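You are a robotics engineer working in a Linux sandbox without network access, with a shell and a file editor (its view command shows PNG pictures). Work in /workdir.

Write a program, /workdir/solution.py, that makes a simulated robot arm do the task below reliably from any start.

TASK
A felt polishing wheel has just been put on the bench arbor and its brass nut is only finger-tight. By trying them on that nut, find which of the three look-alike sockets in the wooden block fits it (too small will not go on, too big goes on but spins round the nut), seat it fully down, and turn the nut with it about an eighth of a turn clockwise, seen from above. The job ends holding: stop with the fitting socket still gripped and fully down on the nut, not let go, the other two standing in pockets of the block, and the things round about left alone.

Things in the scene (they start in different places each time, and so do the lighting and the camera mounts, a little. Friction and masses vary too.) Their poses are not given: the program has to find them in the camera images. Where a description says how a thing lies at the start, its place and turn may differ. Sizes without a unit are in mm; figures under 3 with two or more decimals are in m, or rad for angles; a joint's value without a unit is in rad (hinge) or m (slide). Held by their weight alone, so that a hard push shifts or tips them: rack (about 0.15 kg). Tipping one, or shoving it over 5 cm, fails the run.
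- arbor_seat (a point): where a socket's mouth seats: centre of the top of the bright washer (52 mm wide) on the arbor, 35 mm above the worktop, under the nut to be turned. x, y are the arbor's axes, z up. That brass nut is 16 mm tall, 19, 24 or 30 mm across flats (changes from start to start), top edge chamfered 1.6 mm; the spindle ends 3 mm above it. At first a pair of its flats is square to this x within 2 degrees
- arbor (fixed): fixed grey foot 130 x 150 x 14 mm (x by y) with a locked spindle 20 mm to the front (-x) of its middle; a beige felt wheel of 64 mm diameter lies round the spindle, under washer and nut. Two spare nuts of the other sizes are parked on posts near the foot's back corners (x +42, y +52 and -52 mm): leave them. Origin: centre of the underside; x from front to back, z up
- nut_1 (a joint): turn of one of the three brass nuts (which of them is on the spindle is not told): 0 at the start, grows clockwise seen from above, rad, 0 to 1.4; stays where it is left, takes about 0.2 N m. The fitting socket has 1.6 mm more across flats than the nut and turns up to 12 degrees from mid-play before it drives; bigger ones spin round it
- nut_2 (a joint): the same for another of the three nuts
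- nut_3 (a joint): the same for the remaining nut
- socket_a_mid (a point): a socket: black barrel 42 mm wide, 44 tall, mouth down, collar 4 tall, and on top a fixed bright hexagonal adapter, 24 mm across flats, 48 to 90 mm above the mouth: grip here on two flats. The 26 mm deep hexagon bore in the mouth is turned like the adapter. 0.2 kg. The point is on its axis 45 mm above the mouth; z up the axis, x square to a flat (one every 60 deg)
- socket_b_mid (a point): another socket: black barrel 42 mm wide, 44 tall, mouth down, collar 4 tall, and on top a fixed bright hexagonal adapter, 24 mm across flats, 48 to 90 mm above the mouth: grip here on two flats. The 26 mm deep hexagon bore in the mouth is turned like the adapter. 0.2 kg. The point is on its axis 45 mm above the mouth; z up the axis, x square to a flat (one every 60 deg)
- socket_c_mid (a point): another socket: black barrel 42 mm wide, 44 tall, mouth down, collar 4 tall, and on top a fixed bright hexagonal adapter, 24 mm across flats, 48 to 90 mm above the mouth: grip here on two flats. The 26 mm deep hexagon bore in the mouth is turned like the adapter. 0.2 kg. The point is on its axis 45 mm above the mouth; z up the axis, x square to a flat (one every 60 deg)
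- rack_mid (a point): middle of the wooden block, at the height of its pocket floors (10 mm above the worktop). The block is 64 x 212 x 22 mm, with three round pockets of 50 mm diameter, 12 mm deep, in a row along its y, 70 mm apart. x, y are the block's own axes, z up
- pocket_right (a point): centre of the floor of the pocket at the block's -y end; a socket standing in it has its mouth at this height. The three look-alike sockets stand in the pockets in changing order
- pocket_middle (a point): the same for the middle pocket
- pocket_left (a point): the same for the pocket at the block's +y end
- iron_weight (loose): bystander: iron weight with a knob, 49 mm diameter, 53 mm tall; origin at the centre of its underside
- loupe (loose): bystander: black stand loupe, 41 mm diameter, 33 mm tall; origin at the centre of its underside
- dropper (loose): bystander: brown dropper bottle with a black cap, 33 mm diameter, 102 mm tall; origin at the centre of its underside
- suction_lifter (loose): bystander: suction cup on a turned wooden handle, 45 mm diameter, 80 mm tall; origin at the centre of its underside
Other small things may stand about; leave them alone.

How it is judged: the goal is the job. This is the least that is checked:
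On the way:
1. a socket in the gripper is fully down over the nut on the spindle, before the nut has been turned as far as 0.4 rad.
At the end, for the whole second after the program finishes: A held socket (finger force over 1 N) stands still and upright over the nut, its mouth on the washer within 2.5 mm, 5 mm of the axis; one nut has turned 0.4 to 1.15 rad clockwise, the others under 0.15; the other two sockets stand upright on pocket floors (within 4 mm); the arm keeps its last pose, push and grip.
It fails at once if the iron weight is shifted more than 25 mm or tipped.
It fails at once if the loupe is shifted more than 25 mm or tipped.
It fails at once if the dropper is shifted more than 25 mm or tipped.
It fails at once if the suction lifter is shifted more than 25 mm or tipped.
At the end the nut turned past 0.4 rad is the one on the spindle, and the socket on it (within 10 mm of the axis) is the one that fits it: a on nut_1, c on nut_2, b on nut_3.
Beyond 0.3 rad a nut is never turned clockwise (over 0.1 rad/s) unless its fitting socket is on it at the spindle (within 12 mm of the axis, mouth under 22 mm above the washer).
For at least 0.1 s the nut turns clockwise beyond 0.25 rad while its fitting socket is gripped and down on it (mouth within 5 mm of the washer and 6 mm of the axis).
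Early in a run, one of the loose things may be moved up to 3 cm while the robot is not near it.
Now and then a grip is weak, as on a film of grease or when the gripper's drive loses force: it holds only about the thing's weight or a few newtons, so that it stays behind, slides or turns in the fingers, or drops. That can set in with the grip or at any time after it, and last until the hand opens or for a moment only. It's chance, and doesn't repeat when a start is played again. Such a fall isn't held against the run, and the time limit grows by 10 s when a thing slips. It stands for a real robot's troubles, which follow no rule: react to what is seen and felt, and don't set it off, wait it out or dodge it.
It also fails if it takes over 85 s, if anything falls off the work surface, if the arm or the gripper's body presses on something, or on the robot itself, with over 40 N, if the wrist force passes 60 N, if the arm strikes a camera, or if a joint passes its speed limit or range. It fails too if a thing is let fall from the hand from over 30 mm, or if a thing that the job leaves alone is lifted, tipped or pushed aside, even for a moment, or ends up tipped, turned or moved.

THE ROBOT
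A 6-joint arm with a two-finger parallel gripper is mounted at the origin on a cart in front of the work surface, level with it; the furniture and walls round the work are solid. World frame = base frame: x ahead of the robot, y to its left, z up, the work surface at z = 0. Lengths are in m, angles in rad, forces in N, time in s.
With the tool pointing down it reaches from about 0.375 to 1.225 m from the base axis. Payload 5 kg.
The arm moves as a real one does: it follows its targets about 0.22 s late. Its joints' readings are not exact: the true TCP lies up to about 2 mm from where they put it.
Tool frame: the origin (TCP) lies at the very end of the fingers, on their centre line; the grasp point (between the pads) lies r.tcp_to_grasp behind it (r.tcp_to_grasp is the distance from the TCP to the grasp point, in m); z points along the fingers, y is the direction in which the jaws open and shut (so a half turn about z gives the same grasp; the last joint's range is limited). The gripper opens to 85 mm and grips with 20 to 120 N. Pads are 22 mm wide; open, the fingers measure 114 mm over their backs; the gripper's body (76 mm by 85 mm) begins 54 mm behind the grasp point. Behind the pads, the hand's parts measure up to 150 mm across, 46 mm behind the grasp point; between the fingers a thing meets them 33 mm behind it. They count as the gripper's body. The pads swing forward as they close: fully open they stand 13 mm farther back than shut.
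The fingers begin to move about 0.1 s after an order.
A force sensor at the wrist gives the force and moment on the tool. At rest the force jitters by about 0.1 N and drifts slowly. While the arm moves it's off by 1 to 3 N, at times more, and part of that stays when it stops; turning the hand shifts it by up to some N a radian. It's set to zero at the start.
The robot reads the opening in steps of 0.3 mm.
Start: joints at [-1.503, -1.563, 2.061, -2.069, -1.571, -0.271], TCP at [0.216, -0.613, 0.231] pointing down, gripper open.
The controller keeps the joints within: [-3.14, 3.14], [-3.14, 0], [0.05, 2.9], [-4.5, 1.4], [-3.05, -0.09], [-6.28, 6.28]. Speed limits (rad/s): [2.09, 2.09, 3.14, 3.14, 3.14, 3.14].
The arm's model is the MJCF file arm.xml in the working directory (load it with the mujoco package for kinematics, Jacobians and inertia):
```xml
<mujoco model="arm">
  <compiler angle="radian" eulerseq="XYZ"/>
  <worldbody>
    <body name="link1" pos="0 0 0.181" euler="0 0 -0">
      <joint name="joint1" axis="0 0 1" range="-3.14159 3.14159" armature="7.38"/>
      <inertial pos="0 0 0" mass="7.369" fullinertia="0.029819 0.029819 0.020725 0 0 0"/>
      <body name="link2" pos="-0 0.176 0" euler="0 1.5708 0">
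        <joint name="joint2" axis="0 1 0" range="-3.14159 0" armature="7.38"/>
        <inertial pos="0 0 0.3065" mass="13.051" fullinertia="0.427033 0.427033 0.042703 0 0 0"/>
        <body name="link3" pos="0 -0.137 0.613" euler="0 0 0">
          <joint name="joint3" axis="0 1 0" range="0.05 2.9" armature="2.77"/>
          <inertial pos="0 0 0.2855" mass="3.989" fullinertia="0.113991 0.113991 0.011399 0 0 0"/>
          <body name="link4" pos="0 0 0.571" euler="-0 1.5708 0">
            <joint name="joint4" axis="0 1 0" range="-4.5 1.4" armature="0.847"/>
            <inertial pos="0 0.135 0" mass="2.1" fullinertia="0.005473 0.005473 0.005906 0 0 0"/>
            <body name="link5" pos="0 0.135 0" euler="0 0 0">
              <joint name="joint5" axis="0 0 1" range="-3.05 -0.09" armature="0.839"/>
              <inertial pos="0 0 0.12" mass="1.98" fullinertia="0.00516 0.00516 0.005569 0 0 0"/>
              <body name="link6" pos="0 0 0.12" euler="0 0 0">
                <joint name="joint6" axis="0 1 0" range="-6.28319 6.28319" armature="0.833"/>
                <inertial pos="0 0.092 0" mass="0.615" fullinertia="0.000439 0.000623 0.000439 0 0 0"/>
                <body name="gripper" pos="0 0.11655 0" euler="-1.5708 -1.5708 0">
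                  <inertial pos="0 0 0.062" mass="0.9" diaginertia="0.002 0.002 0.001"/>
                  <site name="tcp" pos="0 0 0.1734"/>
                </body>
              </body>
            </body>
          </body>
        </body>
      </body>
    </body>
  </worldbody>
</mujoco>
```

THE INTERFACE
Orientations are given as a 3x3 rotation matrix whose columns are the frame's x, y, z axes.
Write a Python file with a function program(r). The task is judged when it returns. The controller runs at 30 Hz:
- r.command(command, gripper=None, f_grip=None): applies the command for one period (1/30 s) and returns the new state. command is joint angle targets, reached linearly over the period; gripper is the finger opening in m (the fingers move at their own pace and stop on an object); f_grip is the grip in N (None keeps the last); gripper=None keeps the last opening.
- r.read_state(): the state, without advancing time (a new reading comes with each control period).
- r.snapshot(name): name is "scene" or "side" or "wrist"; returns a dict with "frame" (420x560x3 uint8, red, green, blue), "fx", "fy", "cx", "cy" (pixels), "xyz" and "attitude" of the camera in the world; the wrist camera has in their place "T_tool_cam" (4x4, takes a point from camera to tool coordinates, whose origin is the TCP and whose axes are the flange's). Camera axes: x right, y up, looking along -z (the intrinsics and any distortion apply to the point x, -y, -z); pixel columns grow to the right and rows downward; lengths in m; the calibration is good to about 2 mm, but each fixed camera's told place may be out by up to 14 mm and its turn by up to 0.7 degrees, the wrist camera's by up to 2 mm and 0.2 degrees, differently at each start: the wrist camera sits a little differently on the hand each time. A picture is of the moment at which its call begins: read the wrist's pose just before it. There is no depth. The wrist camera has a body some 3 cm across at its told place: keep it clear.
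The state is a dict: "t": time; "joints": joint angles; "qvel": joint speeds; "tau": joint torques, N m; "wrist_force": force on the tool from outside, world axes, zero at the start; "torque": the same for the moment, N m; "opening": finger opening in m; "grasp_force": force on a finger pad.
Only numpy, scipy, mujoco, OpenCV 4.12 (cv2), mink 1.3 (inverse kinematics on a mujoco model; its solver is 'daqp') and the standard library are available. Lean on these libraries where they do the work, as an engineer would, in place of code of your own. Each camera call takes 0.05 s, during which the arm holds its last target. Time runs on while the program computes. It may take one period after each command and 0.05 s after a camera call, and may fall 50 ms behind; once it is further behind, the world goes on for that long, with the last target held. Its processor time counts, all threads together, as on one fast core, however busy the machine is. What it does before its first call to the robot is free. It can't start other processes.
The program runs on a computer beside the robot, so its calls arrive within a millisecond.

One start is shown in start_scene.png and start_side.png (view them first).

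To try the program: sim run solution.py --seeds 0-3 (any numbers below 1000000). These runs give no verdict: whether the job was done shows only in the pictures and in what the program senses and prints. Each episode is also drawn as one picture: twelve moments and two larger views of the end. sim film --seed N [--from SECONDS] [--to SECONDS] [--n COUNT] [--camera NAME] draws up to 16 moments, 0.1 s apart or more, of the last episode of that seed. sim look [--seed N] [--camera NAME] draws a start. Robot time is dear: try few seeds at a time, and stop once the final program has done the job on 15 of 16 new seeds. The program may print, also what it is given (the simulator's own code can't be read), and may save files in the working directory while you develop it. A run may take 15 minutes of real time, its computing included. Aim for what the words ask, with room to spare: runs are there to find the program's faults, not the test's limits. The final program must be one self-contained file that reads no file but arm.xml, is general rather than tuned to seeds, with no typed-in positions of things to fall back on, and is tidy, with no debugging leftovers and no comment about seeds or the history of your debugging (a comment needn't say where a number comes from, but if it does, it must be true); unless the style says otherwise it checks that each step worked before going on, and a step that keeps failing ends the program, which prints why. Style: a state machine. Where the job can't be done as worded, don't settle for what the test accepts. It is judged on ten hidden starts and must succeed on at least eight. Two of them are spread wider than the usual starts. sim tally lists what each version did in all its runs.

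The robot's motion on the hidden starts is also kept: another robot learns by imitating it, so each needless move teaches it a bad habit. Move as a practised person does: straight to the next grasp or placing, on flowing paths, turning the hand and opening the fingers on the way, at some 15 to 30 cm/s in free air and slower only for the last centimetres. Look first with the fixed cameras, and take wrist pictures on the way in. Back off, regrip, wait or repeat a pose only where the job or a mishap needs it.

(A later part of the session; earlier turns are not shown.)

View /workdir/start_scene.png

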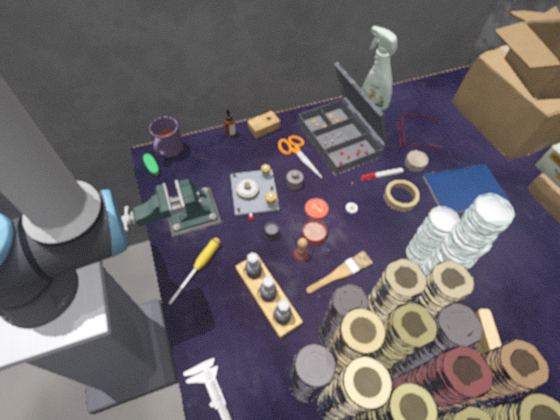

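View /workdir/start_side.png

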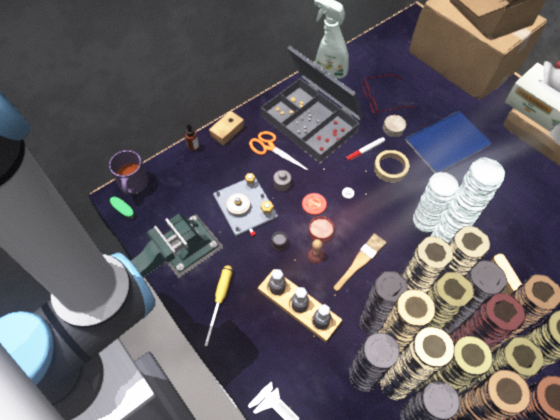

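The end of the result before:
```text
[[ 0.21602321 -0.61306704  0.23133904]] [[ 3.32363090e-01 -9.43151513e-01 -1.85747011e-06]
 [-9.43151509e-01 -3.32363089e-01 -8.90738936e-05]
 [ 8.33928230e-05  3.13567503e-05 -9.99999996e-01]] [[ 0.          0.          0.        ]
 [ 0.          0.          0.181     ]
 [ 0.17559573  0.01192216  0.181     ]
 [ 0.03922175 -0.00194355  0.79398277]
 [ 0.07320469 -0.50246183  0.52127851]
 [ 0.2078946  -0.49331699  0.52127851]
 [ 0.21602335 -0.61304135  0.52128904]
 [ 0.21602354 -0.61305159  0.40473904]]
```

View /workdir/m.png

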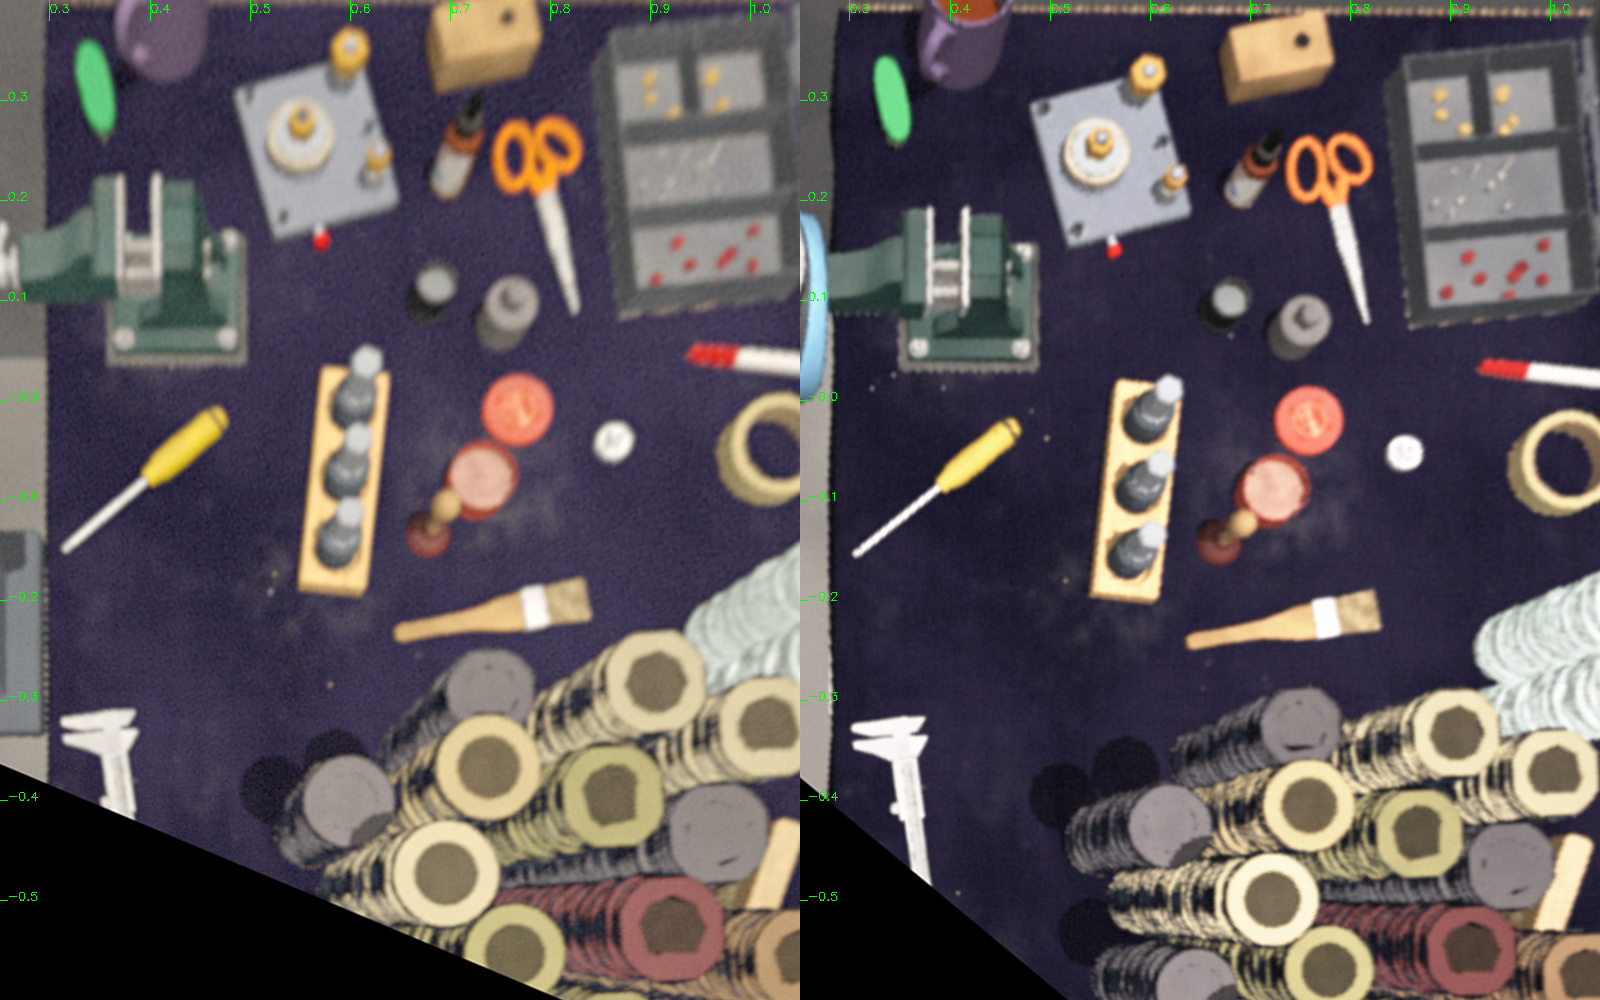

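```bash
cd /workdir; mkdir -p looks; for s in $(seq 100 139); do for c in scene side; do p=$(sim look --seed $s --camera $c | awk '{print $2}'); mv $p looks/${c}_$s.png; done; done
cat > coarse.py <<'E'
import cv2, numpy as np
def project(c,P):
    p=(P-c['xyz'])@c['attitude']
    return np.stack([c['cx']+c['fx']*p[...,0]/-p[...,2], c['cy']+c['fy']*p[...,1]/p[...,2]],-1)
CELL=0.005
XS=np.arange(0.25,1.05,CELL); YS=np.arange(-0.5,0.5,CELL)
def plan(c,z):
    X,Y=np.meshgrid(XS,YS)
    uv=project(c,np.stack([X,Y,X*0+z],-1)).astype('f4')
    return cv2.remap(c['frame'],uv[...,0],uv[...,1],cv2.INTER_LINEAR).astype('f4')
def grid(yaw,n):
    u,v=np.meshgrid(*[np.arange(-n,n+1)*CELL]*2)
    return u*np.cos(yaw)+v*np.sin(yaw), -u*np.sin(yaw)+v*np.cos(yaw)
def k(pos,neg): return (pos/pos.sum()-neg/neg.sum()).astype('f4')
def rack_scores(c,yaws):
    im=plan(c,.022); R,G,B=im[...,0],im[...,1],im[...,2]
    wood=np.clip((R-B)/(R+30)*6-.5,0,1)*np.clip((G-B)/(G+30)*12,0,1)*np.clip((R-70)/50,0,1)
    out=[]
    for a in yaws:
        x,y=grid(a,26)
        d=np.maximum(abs(x)-.032,abs(y)-.106)
        sock=(abs(x)<.018)&(abs(y)<.09)
        out.append(cv2.filter2D(wood,-1,k((d<0)&~sock,((d>.005)&(d<.018)))-.4*(sock/sock.sum()).astype('f4')))
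    return np.array(out)
def arbor_scores(c,yaws):
    im=plan(c,.014); R,G,B=im[...,0],im[...,1],im[...,2]
    grey=np.clip((G-60)/40,0,1)*np.clip(2-abs(R-B)/(G+30)*6,0,1)
    out=[]
    for a in yaws:
        x,y=grid(a,24)
        d=np.maximum(abs(x)-.065,abs(y)-.075)
        out.append(cv2.filter2D(grey,-1,k((d<0)&(d>-.02),((d>.005)&(d<.02)))))
    return np.array(out)
if __name__=='__main__':
    import pickle,glob,time
    d=pickle.load(open(sorted(glob.glob('d/cap*'))[0],'rb'))
    yaws=np.radians(np.arange(-90,90,7.5))
    for s in range(100,140):
        o=f'{s}'
        for n in('scene','side'):
            c=dict(d[n]);c['frame']=cv2.imread(f'looks/{n}_{s}.png')[...,::-1].copy()
            for f in(rack_scores,arbor_scores):
                t=time.process_time();S=f(c,yaws);t=time.process_time()-t;i=np.unravel_index(S.argmax(),S.shape)
                M=S.max(0).copy();M[max(0,i[1]-20):i[1]+20,max(0,i[2]-20):i[2]+20]=0
                o+=f' | {XS[i[2]]:.3f} {YS[i[1]]:6.3f} {np.degrees(yaws[i[0]]):4.0f} {S.max():.2f}/{M.max():.2f}'
        print(o,round(t,3))
E
python coarse.py
python -c "
import cv2,numpy as np
im=[cv2.imread(f'looks/side_{i}.png')[70:380,120:420] for i in range(100,124)]
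cv2.imwrite('m.png',np.vstack([np.hstack(im[i:i+6]) for i in range(0,24,6)]))
"
```

View /workdir/m.png

```text
100 | 0.555 -0.215   15 0.56/0.30 | 0.620  0.330  -15 0.79/0.66 | 0.500 -0.280   15 0.50/0.29 | 0.540  0.255  -15 0.88/0.72 0.046
101 | 0.570 -0.090    0 0.78/0.29 | 0.625  0.205    7 0.86/0.66 | 0.540 -0.135    0 0.38/0.28 | 0.620  0.150    0 0.90/0.67 0.047
102 | 0.590 -0.115   -7 0.80/0.34 | 0.570  0.195   -7 0.80/0.68 | 0.535 -0.160  -15 0.48/0.25 | 0.540  0.140   -7 0.77/0.57 0.04
103 | 0.555 -0.135  -15 0.65/0.31 | 0.585  0.155   15 0.81/0.61 | 0.535 -0.160  -15 0.29/0.26 | 0.570  0.130   15 0.89/0.72 0.04
104 | 0.580 -0.055    0 0.68/0.28 | 0.625  0.180  -15 0.89/0.68 | 0.530 -0.080    0 0.44/0.29 | 0.575  0.155  -15 0.92/0.69 0.04
105 | 0.560 -0.055    7 0.66/0.28 | 0.610  0.180    0 0.66/0.60 | 0.515 -0.095    7 0.28/0.26 | 0.575  0.130    0 0.89/0.70 0.046
106 | 0.585 -0.195  -15 0.76/0.32 | 0.625  0.205   -7 0.80/0.66 | 0.525 -0.240  -15 0.60/0.29 | 0.555  0.155    0 0.88/0.66 0.037
107 | 0.535 -0.145   -7 0.70/0.31 | 0.605  0.315    7 0.78/0.65 | 0.480 -0.200   -7 0.45/0.29 | 0.540  0.230    7 0.86/0.74 0.038
108 | 0.530 -0.210    0 0.73/0.30 | 0.620  0.195   -7 0.81/0.67 | 0.485 -0.270    0 0.39/0.26 | 0.580  0.115   -7 0.87/0.68 0.043
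109 | 0.570 -0.250    0 0.71/0.27 | 0.615  0.130   -7 0.89/0.70 | 0.525 -0.270    0 0.38/0.28 | 0.585  0.110   -7 0.89/0.68 0.049
110 | 0.575 -0.255    7 0.60/0.27 | 0.620  0.070    0 0.78/0.68 | 0.515 -0.280    7 0.46/0.25 | 0.575  0.040    0 0.93/0.69 0.037
111 | 0.575 -0.250    7 0.60/0.28 | 0.635  0.075    7 0.84/0.66 | 0.505 -0.285    7 0.55/0.28 | 0.575  0.030    0 0.88/0.65 0.037
112 | 0.560 -0.145   -7 0.76/0.30 | 0.565  0.210  -15 0.78/0.50 | 0.535 -0.160   -7 0.51/0.27 | 0.555  0.195  -22 0.87/0.57 0.041
113 | 0.465 -0.275   15 0.74/0.31 | 0.590  0.085    7 0.87/0.64 | 0.420 -0.305    7 0.36/0.25 | 0.565  0.030    0 0.88/0.69 0.043
114 | 0.535 -0.195    7 0.58/0.28 | 0.630  0.100    7 0.78/0.67 | 0.700 -0.255  -90 0.25/0.22 | 0.585  0.020    7 0.86/0.70 0.036
115 | 0.555 -0.145   -7 0.81/0.30 | 0.630  0.105   15 0.77/0.68 | 0.530 -0.155   -7 0.54/0.29 | 0.605  0.095   15 0.90/0.72 0.037
116 | 0.615 -0.080    0 0.63/0.31 | 0.645  0.220   15 0.83/0.67 | 0.560 -0.115    0 0.41/0.28 | 0.595  0.175   15 0.89/0.68 0.044
117 | 0.505 -0.240   15 0.65/0.29 | 0.630  0.120   -7 0.83/0.68 | 0.460 -0.255    7 0.53/0.28 | 0.615  0.110   -7 0.89/0.66 0.038
118 | 0.540 -0.145   15 0.61/0.27 | 0.665  0.120  -15 0.78/0.62 | 0.510 -0.185   15 0.52/0.28 | 0.635  0.085   -7 0.89/0.68 0.038
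119 | 0.495 -0.215    0 0.74/0.30 | 0.620  0.130   -7 0.85/0.66 | 0.470 -0.215    0 0.36/0.27 | 0.630  0.125  -15 0.88/0.68 0.039
120 | 0.470 -0.195   -7 0.71/0.30 | 0.605  0.220    7 0.87/0.65 | 0.435 -0.255   -7 0.35/0.27 | 0.560  0.145    7 0.85/0.65 0.047
121 | 0.555 -0.170    7 0.69/0.28 | 0.645  0.125    0 0.86/0.68 | 0.510 -0.210    0 0.42/0.27 | 0.610  0.080    0 0.92/0.67 0.038
122 | 0.505 -0.200    7 0.68/0.30 | 0.635  0.195   -7 0.88/0.66 | 0.470 -0.235    0 0.42/0.29 | 0.605  0.150   -7 0.93/0.68 0.038
123 | 0.570 -0.100   -7 0.83/0.31 | 0.610  0.220   -7 0.91/0.64 | 0.525 -0.140  -15 0.60/0.29 | 0.590  0.165  -15 0.86/0.70 0.041
124 | 0.485 -0.250    7 0.71/0.31 | 0.655  0.120    7 0.82/0.68 | 0.445 -0.305    7 0.41/0.28 | 0.610  0.065    7 0.88/0.68 0.043
125 | 0.595 -0.005   -7 0.77/0.39 | 0.600  0.340  -15 0.77/0.58 | 0.545 -0.070   -7 0.51/0.27 | 0.550  0.255  -15 0.85/0.71 0.037
126 | 0.560 -0.235    0 0.73/0.29 | 0.610  0.195   22 0.75/0.63 | 0.500 -0.255   -7 0.46/0.26 | 0.580  0.160   15 0.87/0.69 0.041
127 | 0.540 -0.195  -15 0.73/0.30 | 0.580  0.110   15 0.75/0.52 | 0.510 -0.235  -15 0.34/0.27 | 0.555  0.070   15 0.83/0.62 0.043
128 | 0.550 -0.160   15 0.58/0.27 | 0.635  0.145    0 0.85/0.67 | 0.515 -0.185   15 0.47/0.26 | 0.630  0.110   -7 0.85/0.68 0.05
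129 | 0.475 -0.235    0 0.73/0.35 | 0.680  0.150   15 0.84/0.68 | 0.430 -0.285   -7 0.60/0.27 | 0.645  0.075   15 0.86/0.68 0.039
130 | 0.570 -0.070  -15 0.83/0.31 | 0.620  0.180   -7 0.68/0.56 | 0.530 -0.095  -15 0.45/0.26 | 0.590  0.155   -7 0.88/0.67 0.038
131 | 0.525 -0.220   -7 0.76/0.30 | 0.660  0.160  -15 0.89/0.70 | 0.510 -0.245   -7 0.54/0.30 | 0.625  0.145  -15 0.86/0.76 0.041
132 | 0.595 -0.190    0 0.67/0.28 | 0.650  0.150    7 0.86/0.68 | 0.540 -0.235    0 0.46/0.26 | 0.590  0.100   15 0.87/0.68 0.047
133 | 0.525 -0.135    7 0.67/0.29 | 0.635  0.150    7 0.83/0.65 | 0.475 -0.165    7 0.43/0.27 | 0.605  0.100    0 0.89/0.65 0.037
134 | 0.525 -0.195   -7 0.68/0.32 | 0.570  0.290    7 0.83/0.66 | 0.495 -0.255   -7 0.43/0.29 | 0.540  0.210    7 0.86/0.66 0.041
135 | 0.540 -0.185    0 0.77/0.29 | 0.625  0.170   15 0.72/0.55 | 0.485 -0.215    0 0.59/0.29 | 0.565  0.135   15 0.87/0.67 0.049
136 | 0.570 -0.155   15 0.57/0.28 | 0.610  0.145   -7 0.80/0.66 | 0.525 -0.210    7 0.43/0.25 | 0.610  0.070   -7 0.86/0.70 0.04
137 | 0.580 -0.150   -7 0.74/0.32 | 0.615  0.160    7 0.88/0.65 | 0.520 -0.200  -15 0.42/0.27 | 0.560  0.105    7 0.86/0.66 0.038
138 | 0.555 -0.075    0 0.78/0.29 | 0.620  0.205   15 0.82/0.67 | 0.515 -0.120    0 0.49/0.28 | 0.595  0.155   15 0.85/0.66 0.039
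139 | 0.545 -0.240    7 0.61/0.28 | 0.585  0.165   -7 0.84/0.61 | 0.485 -0.275    7 0.49/0.27 | 0.560  0.130  -15 0.80/0.66 0.047
```

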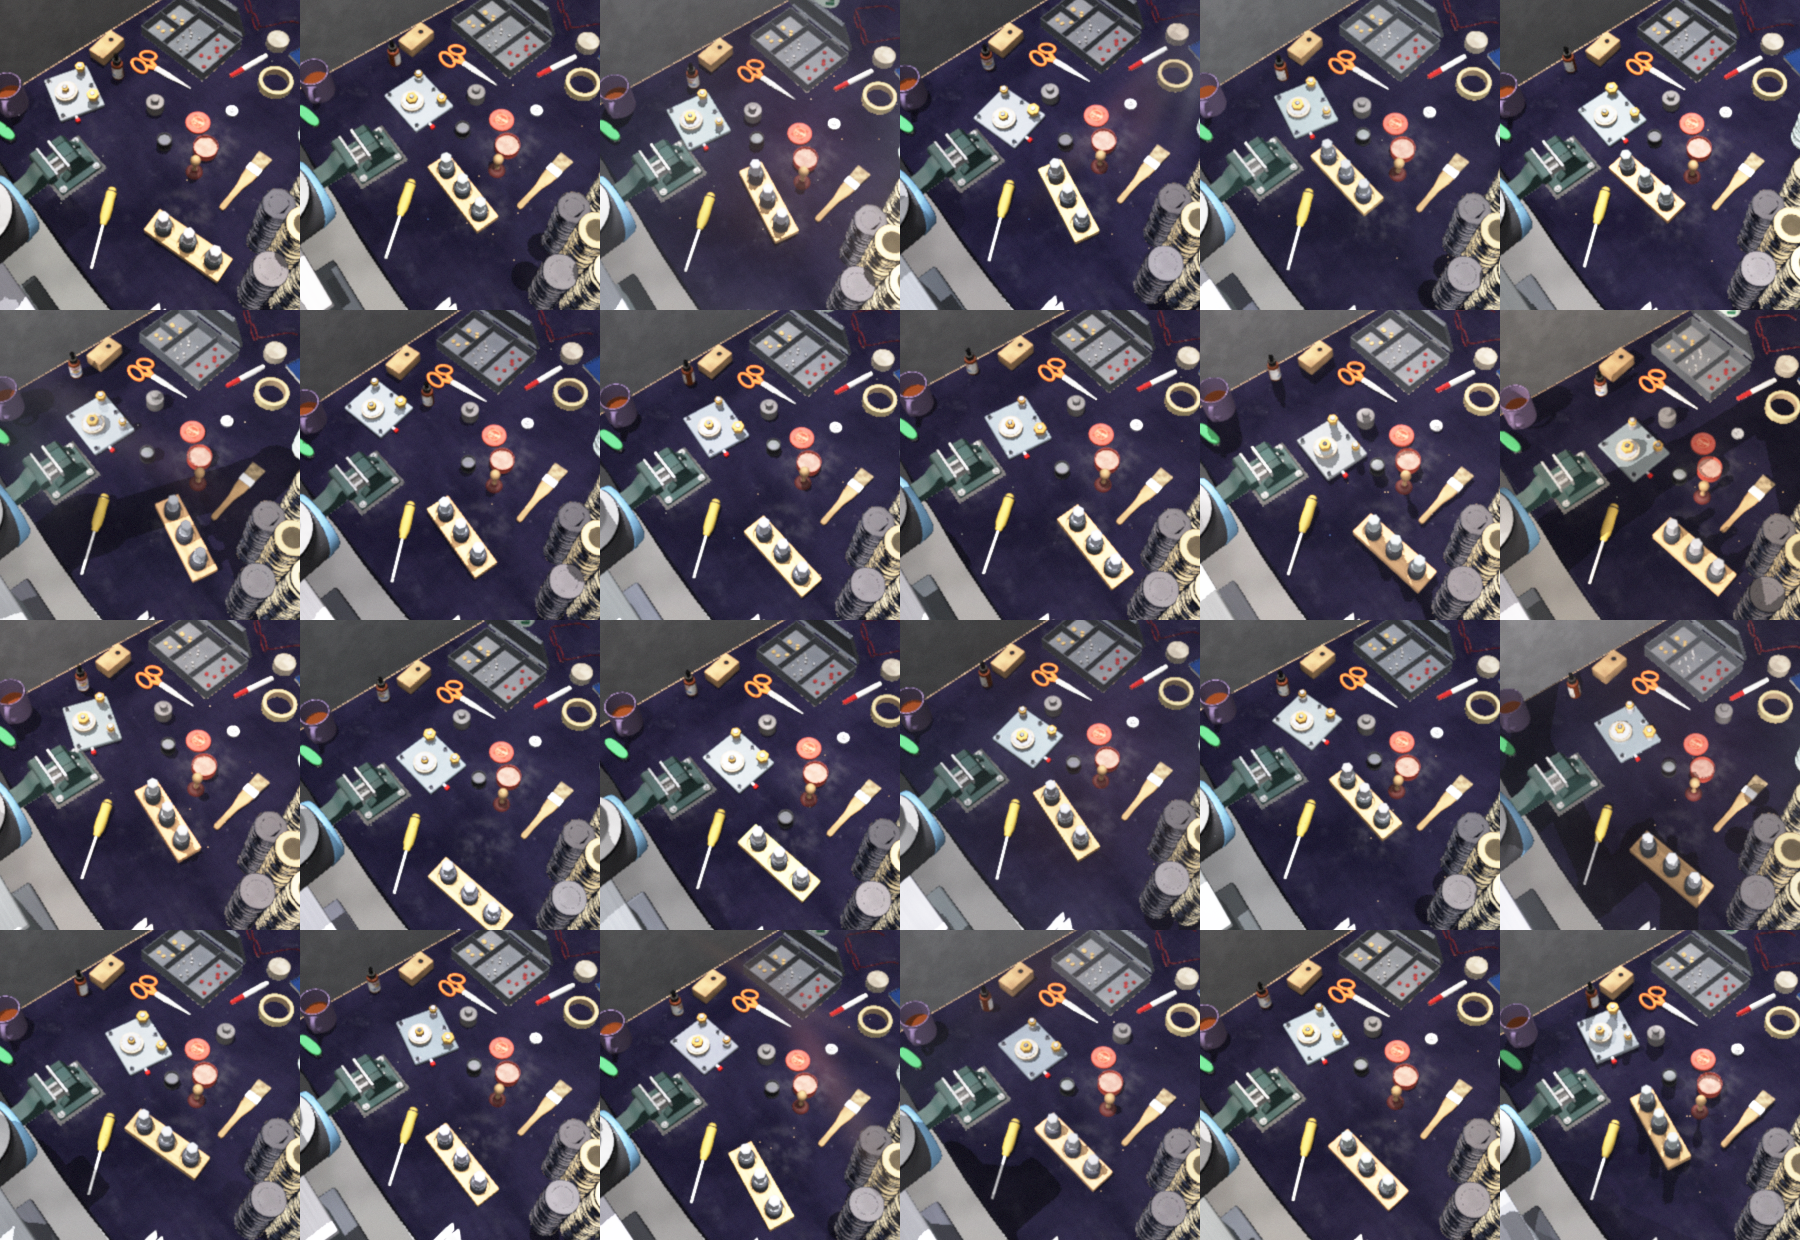

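```bash
cd /workdir; cat > cap2.py <<'E'
import pickle, numpy as np, os, mujoco, cv2
from scipy.spatial.transform import Rotation as Rot
E
sed -n '2,/^if __name__/p' coarse.py | head -n -1 >> cap2.py
cat >> cap2.py <<'E'
m=mujoco.MjModel.from_xml_path('arm.xml');D=mujoco.MjData(m)
def fk(q):
    D.qpos[:]=q;mujoco.mj_kinematics(m,D);mujoco.mj_comPos(m,D);return D.site_xpos[0].copy(),D.site_xmat[0].reshape(3,3).copy()
def ik(p,q):
    c,s=np.cos(p[3]),np.sin(p[3]);Rd=np.array([[c,s,0],[s,-c,0],[0,0,-1]]);J=np.zeros((6,6));q=q.copy()
    for _ in range(4):
        x,R=fk(q);mujoco.mj_jacSite(m,D,J[:3],J[3:],0)
        q+=np.linalg.solve(J,np.r_[p[:3]-x,Rot.from_matrix(Rd@R.T).as_rotvec()])
    return q
def program(r):
    s=r.read_state();cams={n:r.snapshot(n) for n in('scene','side')}
    yaws=np.radians(np.arange(-30,31,7.5))
    def best(f,n):
        S=f(cams[n],yaws)[:,:,:100];i=np.unravel_index(S.argmax(),S.shape);return np.array([XS[i[2]],YS[i[1]],yaws[i[0]]])
    rack=best(rack_scores,'scene');arb=best(arbor_scores,'side');print(rack,arb)
    q=s['joints'].copy();x,R=fk(q);p=np.r_[x,np.arctan2(R[1,0],R[0,0])]
    log=[];pics=[]
    def go(g,T,snap=()):
        nonlocal p,q
        p0=p.copy();n=int(T*30)
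        for i in range(1,n+1):
            u=i/n;p=p0+(np.array(g)-p0)*(3*u*u-2*u**3);q=ik(p,q);s=r.command(q,.05);log.append((p,q,s))
            if i in[int(a*n) for a in snap]: pics.append((s,fk(s['joints']),r.snapshot('wrist')))
    go([.38,-.35,.25,.3],1.5)
    go([rack[0],rack[1]-.04,.2,1.57],1.5,(.6,.8,1))
    go([rack[0],rack[1]+.06,.15,1.57],1,(.6,))
    go(p,.5,(1,))
    go([arb[0]-.02,arb[1]-.05,.17,1.57],1.3,(.6,.8,1))
    go([arb[0]-.02,arb[1],.13,1.57],.7,(.6,))
    go(p,.5,(1,))
    pickle.dump(dict(log=log,pics=pics,cams=cams,rack=rack,arb=arb),open(f'd/w_{rack[0]:.3f}_{rack[1]:.3f}.pkl','wb'))
E
sim run cap2.py --seeds 106,111,123 || echo; ls d
python -c "
import pickle,glob,cv2,numpy as np
rows=[]
for f in sorted(glob.glob('d/w_*')):
    d=pickle.load(open(f,'rb'));P=[p[2]['frame'][...,::-1] for p in d['pics']]
    rows.append(np.hstack([P[i] for i in (2,4,7,9)]))
cv2.imwrite('m.png',np.vstack(rows))"
```

View /workdir/m.png

```text
seed 106: ran (8.9 s)
  peaks (forces smoothed over 0.04 s; joint_speed as a share of its limit): {'wrist_N': 1.09, 'joint_speed': 0.34}
  printed:
    [ 0.555      -0.23       -0.26179939] [0.575 0.16  0.   ]
seed 111: ran (8.9 s)
  peaks (forces smoothed over 0.04 s; joint_speed as a share of its limit): {'wrist_N': 0.91, 'joint_speed': 0.34}
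  printed:
    [ 0.54       -0.24        0.13089969] [0.615      0.09       0.13089969]
seed 123: ran (8.9 s)
  peaks (forces smoothed over 0.04 s; joint_speed as a share of its limit): {'wrist_N': 0.93, 'joint_speed': 0.34}
  printed:
    [ 0.545      -0.095      -0.13089969] [ 0.61        0.22       -0.13089969]
seed 106 drawn, picture: /workdir/pics/film_5_106.png
seed 111 drawn, picture: /workdir/pics/film_5_111.png
seed 123 drawn, picture: /workdir/pics/film_5_123.png
3 run
cap_0_1005.pkl
cap_1_1002.pkl
w_0.540_-0.240.pkl
w_0.545_-0.095.pkl
w_0.555_-0.230.pkl
```

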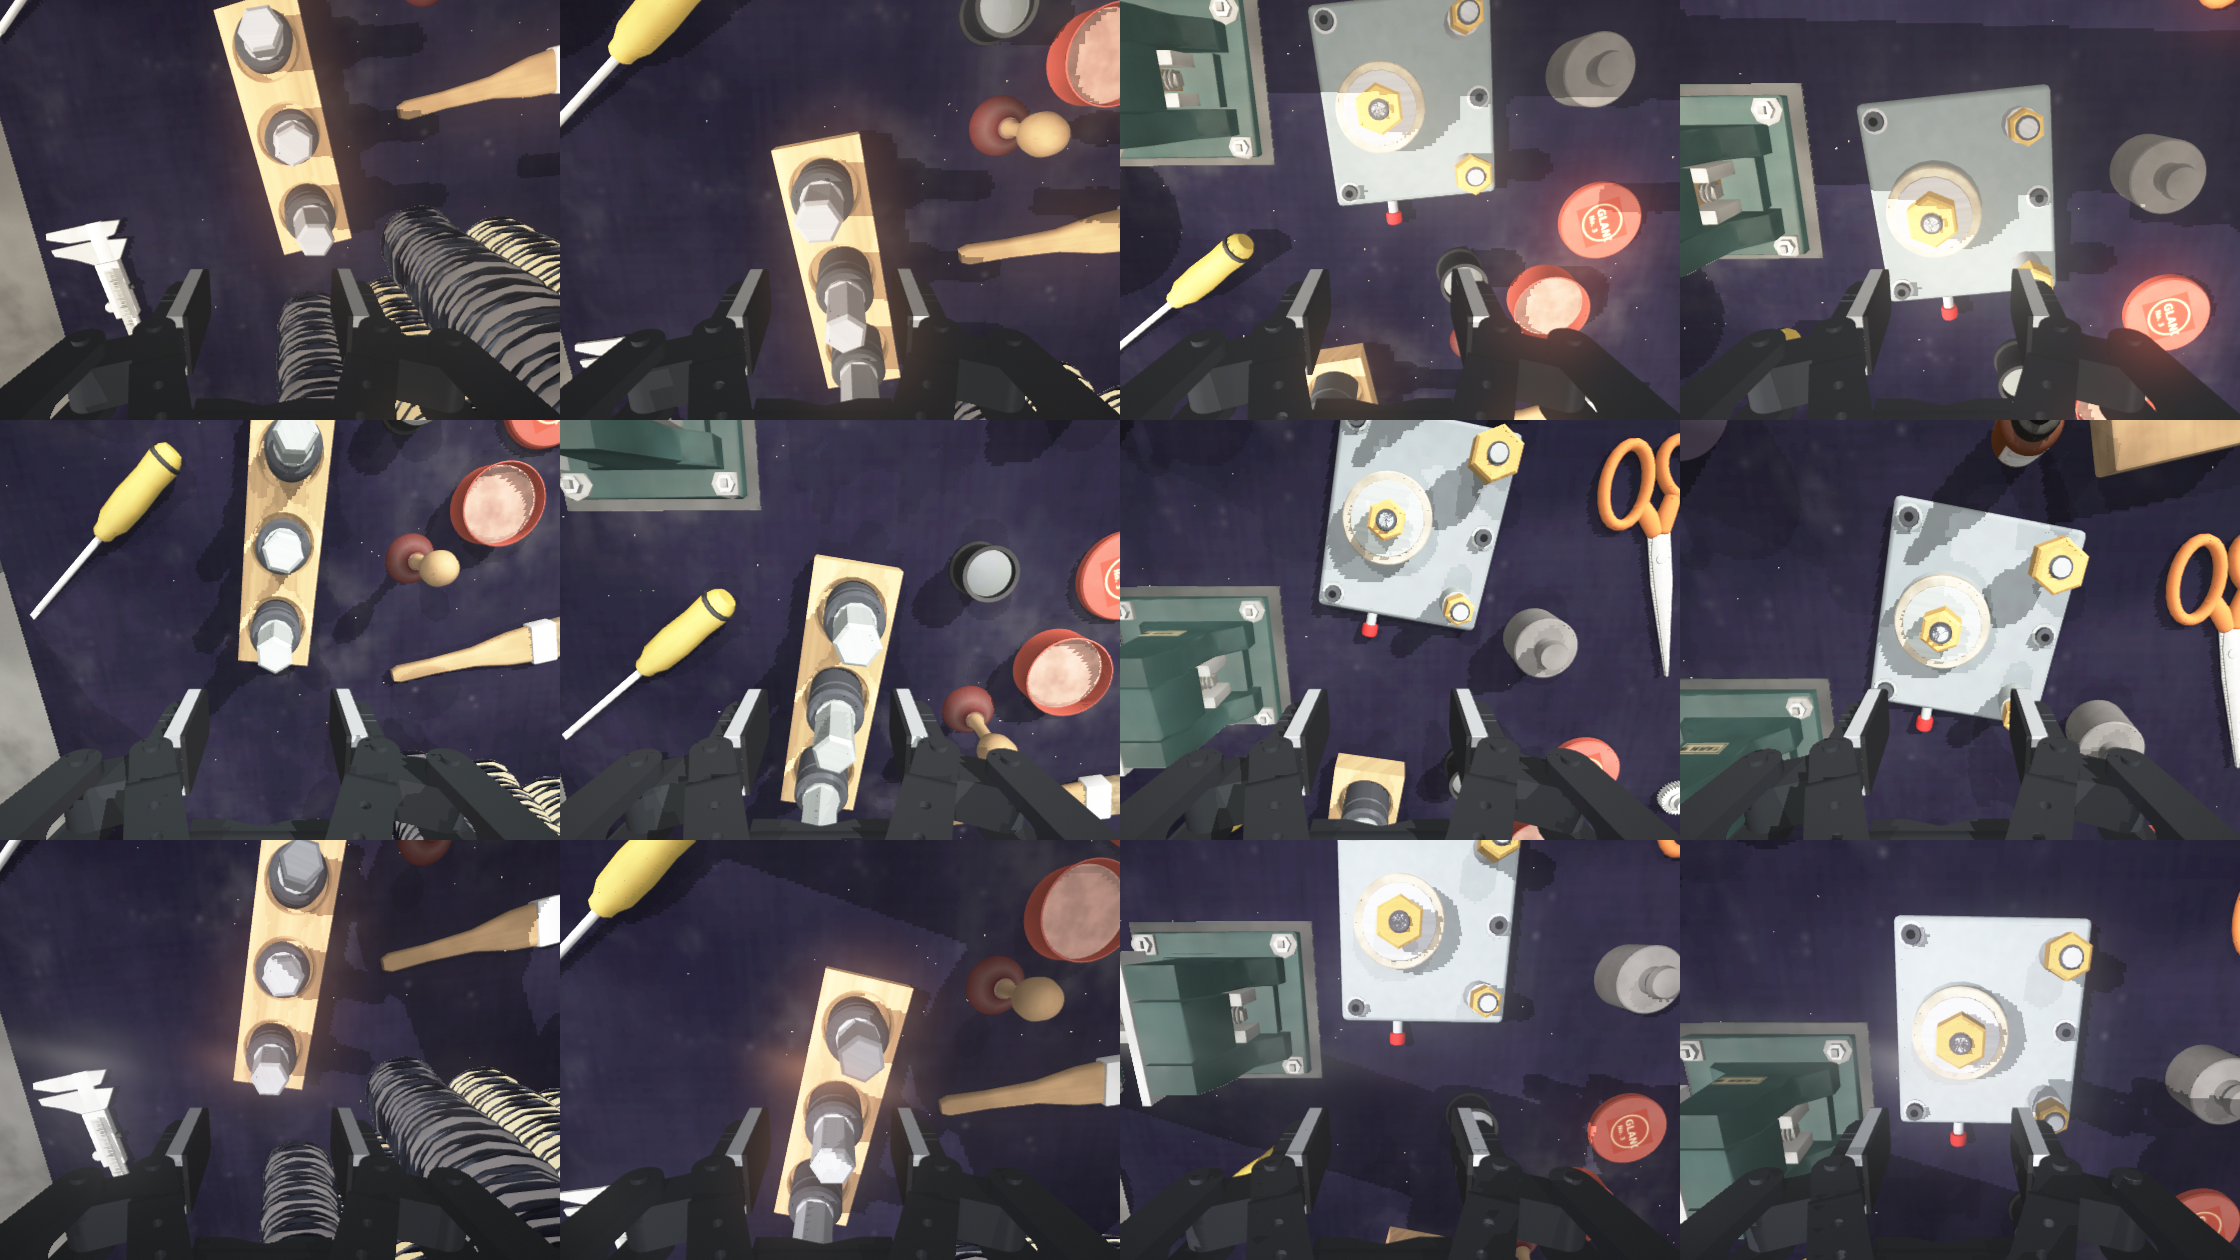

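```bash
cd /workdir; cat > an.py <<'E'
import pickle,glob,cv2,numpy as np
np.set_printoptions(precision=3,suppress=True,linewidth=200)
rows=[]
cs=[[(2,290,135),(4,260,205),(7,260,108),(9,253,215)],[(2,285,125),(4,295,205),(7,267,100),(9,260,205)],[(2,285,130),(4,298,200),(7,278,80),(9,280,195)]]
for f,c in zip(sorted(glob.glob('d/w_*')),cs):
    d=pickle.load(open(f,'rb'));P=[p[2]['frame'][...,::-1] for p in d['pics']]
    rows.append(np.hstack([cv2.resize(P[i][y-55:y+55,x-55:x+55],None,fx=4,fy=4,interpolation=cv2.INTER_NEAREST) for i,x,y in c]))
cv2.imwrite('m.png',np.vstack(rows))
L=d['log']
for p,q,s in L[:14]+L[125:150]+L[-25::2]: print(round(s['t'],3),q[[0,5]].round(4)*1000,s['joints'][[0,5]].round(4)*1000,s['wrist_force'],s['torque'],s['opening'])
Q=np.array([l[1] for l in L]);J=np.array([l[2]['joints'] for l in L]);print((Q-J)[-8:]*1000)
A=np.stack([Q[12-k:len(Q)-k,0] for k in range(12)],1)[:55];print(np.linalg.lstsq(A,J[12:67,0],rcond=1e-5)[0])
E
python an.py
```

View /workdir/m.png

View /workdir/pics/film_5_111.png

```text
0.133 [-1502.6  -272.8] [-1503.  -271.] [ 0.021  0.118 -0.077] [-0.007 -0.006  0.009] 0.085544
0.167 [-1501.3  -278.1] [-1503.   -271.1] [-0.201  0.007 -0.037] [-0.012  0.003  0.01 ] 0.085544
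0.2 [-1499.3  -286.8] [-1502.9  -271.4] [-0.14  -0.093 -0.048] [-0.023  0.022  0.002] 0.085544
0.233 [-1496.5  -298.7] [-1502.7  -272.4] [-0.145 -0.515  0.168] [-0.049  0.021  0.004] 0.081992
0.267 [-1492.9  -313.5] [-1502.2  -274.6] [-0.07  -0.337  0.003] [-0.055  0.034  0.001] 0.077552
0.3 [-1488.7  -331.1] [-1501.4  -278.3] [-0.877 -0.288  0.582] [-0.071  0.047  0.003] 0.073112
0.333 [-1483.7  -351.4] [-1500.1  -283.9] [-0.856 -1.195 -0.166] [-0.079  0.073  0.016] 0.068672
0.367 [-1478.   -374.1] [-1498.3  -291.6] [-0.67  -1.185 -0.293] [-0.088  0.06   0.006] 0.06393599999999999
0.4 [-1471.7  -399. ] [-1495.9  -301.5] [-0.97  -0.634 -0.164] [-0.076  0.074  0.004] 0.058904
0.433 [-1464.7  -426.1] [-1493.   -313.7] [-1.083 -1.719  0.203] [-0.106  0.081  0.007] 0.054167999999999994
0.467 [-1457.1  -455. ] [-1489.4  -328.3] [-0.657 -1.241 -0.062] [-0.088  0.056 -0.012] 0.050615999999999994
0.5 [-1448.8  -485.6] [-1485.2  -345.2] [-2.044 -2.589 -0.429] [-0.103  0.066  0.018] 0.050024
0.533 [-1440.   -517.7] [-1480.4  -364.4] [-1.472 -0.818 -0.503] [-0.098  0.063  0.014] 0.050024
0.567 [-1430.5  -551.1] [-1474.9  -385.7] [-0.753 -1.272 -0.483] [-0.089  0.066  0.004] 0.050024
4.5 [ -601.7 -2171.7] [ -606.  -2176.1] [-0.207 -6.713 -0.325] [-0.072  0.001 -0.041] 0.050024
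4.533 [ -601.7 -2171.7] [ -604.9 -2175.1] [-0.383 -6.615 -0.106] [-0.072  0.014 -0.056] 0.050024
4.567 [ -601.7 -2171.7] [ -604.2 -2174.3] [-0.568 -6.437 -0.187] [-0.08   0.013 -0.051] 0.050024
4.6 [ -601.7 -2171.7] [ -603.5 -2173.6] [-0.668 -6.824 -0.259] [-0.086  0.015 -0.037] 0.050024
4.633 [ -601.7 -2171.7] [ -603.1 -2173.2] [-0.485 -7.092 -0.014] [-0.095 -0.001 -0.054] 0.050024
4.667 [ -601.7 -2171.7] [ -602.7 -2172.8] [-0.827 -7.333 -0.116] [-0.097  0.01  -0.045] 0.050024
4.7 [ -601.7 -2171.7] [ -602.5 -2172.5] [-0.764 -7.438 -0.078] [-0.1    0.004 -0.046] 0.050024
4.733 [ -601.7 -2171.7] [ -602.3 -2172.3] [-0.681 -7.41  -0.04 ] [-0.1    0.019 -0.053] 0.050024
4.767 [ -601.7 -2171.7] [ -602.1 -2172.2] [-0.823 -7.49   0.066] [-0.105  0.005 -0.057] 0.050024
4.8 [ -601.7 -2171.7] [ -602.  -2172.1] [-0.742 -7.289  0.003] [-0.103  0.    -0.046] 0.050024
4.883 [ -600.9 -2170.9] [ -601.8 -2171.8] [-0.759 -7.193  0.381] [-0.114  0.013 -0.059] 0.050024
4.917 [ -598.5 -2168.5] [ -601.8 -2171.8] [-0.657 -7.463  0.3  ] [-0.108  0.015 -0.045] 0.050024
4.95 [ -594.6 -2164.6] [ -601.6 -2171.6] [-0.538 -7.703  0.289] [-0.127  0.005 -0.057] 0.050024
4.983 [ -589.3 -2159.3] [ -601.1 -2171.1] [-0.642 -7.831  0.365] [-0.183  0.005 -0.052] 0.050024
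5.017 [ -582.7 -2152.7] [ -600.2 -2170.1] [-0.134 -8.013  0.494] [-0.19   0.011 -0.036] 0.050024
5.05 [ -574.7 -2144.7] [ -598.6 -2168.4] [-0.429 -8.331  0.571] [-0.213  0.007 -0.051] 0.050024
5.083 [ -565.6 -2135.6] [ -596.1 -2165.9] [ 0.364 -8.206 -0.316] [-0.217 -0.006 -0.039] 0.050024
5.117 [ -555.2 -2125.2] [ -592.7 -2162.5] [-0.161 -8.404 -0.108] [-0.222  0.025 -0.039] 0.050024
5.15 [ -543.7 -2113.7] [ -588.3 -2158. ] [-0.214 -8.101  0.333] [-0.247  0.015 -0.043] 0.050024
5.183 [ -531.1 -2101.1] [ -582.8 -2152.5] [-0.639 -7.804 -0.474] [-0.222  0.014 -0.036] 0.050024
5.217 [ -517.5 -2087.5] [ -576.2 -2145.9] [-0.542 -7.957 -0.814] [-0.229  0.016 -0.053] 0.050024
5.25 [ -503. -2073.] [ -568.5 -2138.1] [-0.996 -7.652  0.335] [-0.23   0.012 -0.061] 0.050024
5.283 [ -487.7 -2057.7] [ -559.7 -2129.3] [-0.649 -7.417  0.614] [-0.205  0.012 -0.059] 0.050024
5.317 [ -471.5 -2041.5] [ -549.8 -2119.4] [-0.187 -7.447  0.326] [-0.227  0.022 -0.046] 0.050024
5.35 [ -454.6 -2024.6] [ -538.8 -2108.5] [ 0.399 -7.581 -0.645] [-0.21  -0.008 -0.047] 0.050024
6.7 [  -61.2 -1631.2] [  -96.8 -1666.7] [-0.77  -7.962  0.282] [-0.157  0.011 -0.045] 0.050024
6.817 [  -48.9 -1618.9] [  -79. -1649.] [-0.226 -6.54   0.936] [-0.098 -0.    -0.052] 0.050024
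6.883 [  -38.3 -1608.3] [  -69.6 -1639.6] [-0.763 -7.273  0.606] [-0.131  0.01  -0.034] 0.050024
6.95 [  -30.4 -1600.3] [  -59.9 -1629.9] [-0.23  -6.936  0.214] [-0.104  0.016 -0.055] 0.050024
7.017 [  -25.9 -1595.9] [  -50.3 -1620.4] [-0.506 -6.793 -0.163] [-0.07   0.015 -0.044] 0.050024
7.083 [  -25.3 -1595.3] [  -42. -1612.] [-1.129 -6.876  0.302] [-0.047  0.018 -0.055] 0.050024
7.15 [  -25.3 -1595.3] [  -35.6 -1605.7] [-1.032 -7.158 -0.036] [-0.046  0.003 -0.048] 0.050024
7.217 [  -25.3 -1595.3] [  -31.5 -1601.6] [-1.38  -6.984 -0.318] [-0.076  0.009 -0.054] 0.050024
7.283 [  -25.3 -1595.3] [  -28.9 -1599. ] [-1.152 -6.969  0.18 ] [-0.071  0.006 -0.058] 0.050024
7.35 [  -25.3 -1595.3] [  -27.4 -1597.4] [-0.928 -6.71   0.226] [-0.082  0.005 -0.055] 0.050024
7.417 [  -25.3 -1595.3] [  -26.5 -1596.5] [-0.84  -6.644  0.311] [-0.08   0.022 -0.054] 0.050024
7.483 [  -25.3 -1595.3] [  -26. -1596.] [-0.739 -6.597  0.15 ] [-0.087  0.02  -0.057] 0.050024
7.55 [  -25.3 -1595.3] [  -25.7 -1595.7] [-0.767 -6.554  0.022] [-0.079  0.014 -0.049] 0.050024
[[ 2.709  2.296  0.381 -2.873 -0.009  2.806]
 [ 2.035  1.736  0.297 -2.184 -0.014  2.133]
 [ 1.553  1.307  0.216 -1.66  -0.011  1.619]
 [ 1.164  0.981  0.163 -1.247 -0.008  1.228]
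 [ 0.879  0.73   0.12  -0.953 -0.003  0.921]
 [ 0.655  0.55   0.096 -0.712 -0.001  0.694]
 [ 0.493  0.415  0.07  -0.543 -0.003  0.532]
 [ 0.376  0.313  0.054 -0.398 -0.009  0.399]]
[ 0.264 -0.695  0.805  0.085 -0.551  0.904  0.109 -0.998  1.273  0.815 -2.646  1.636]
```

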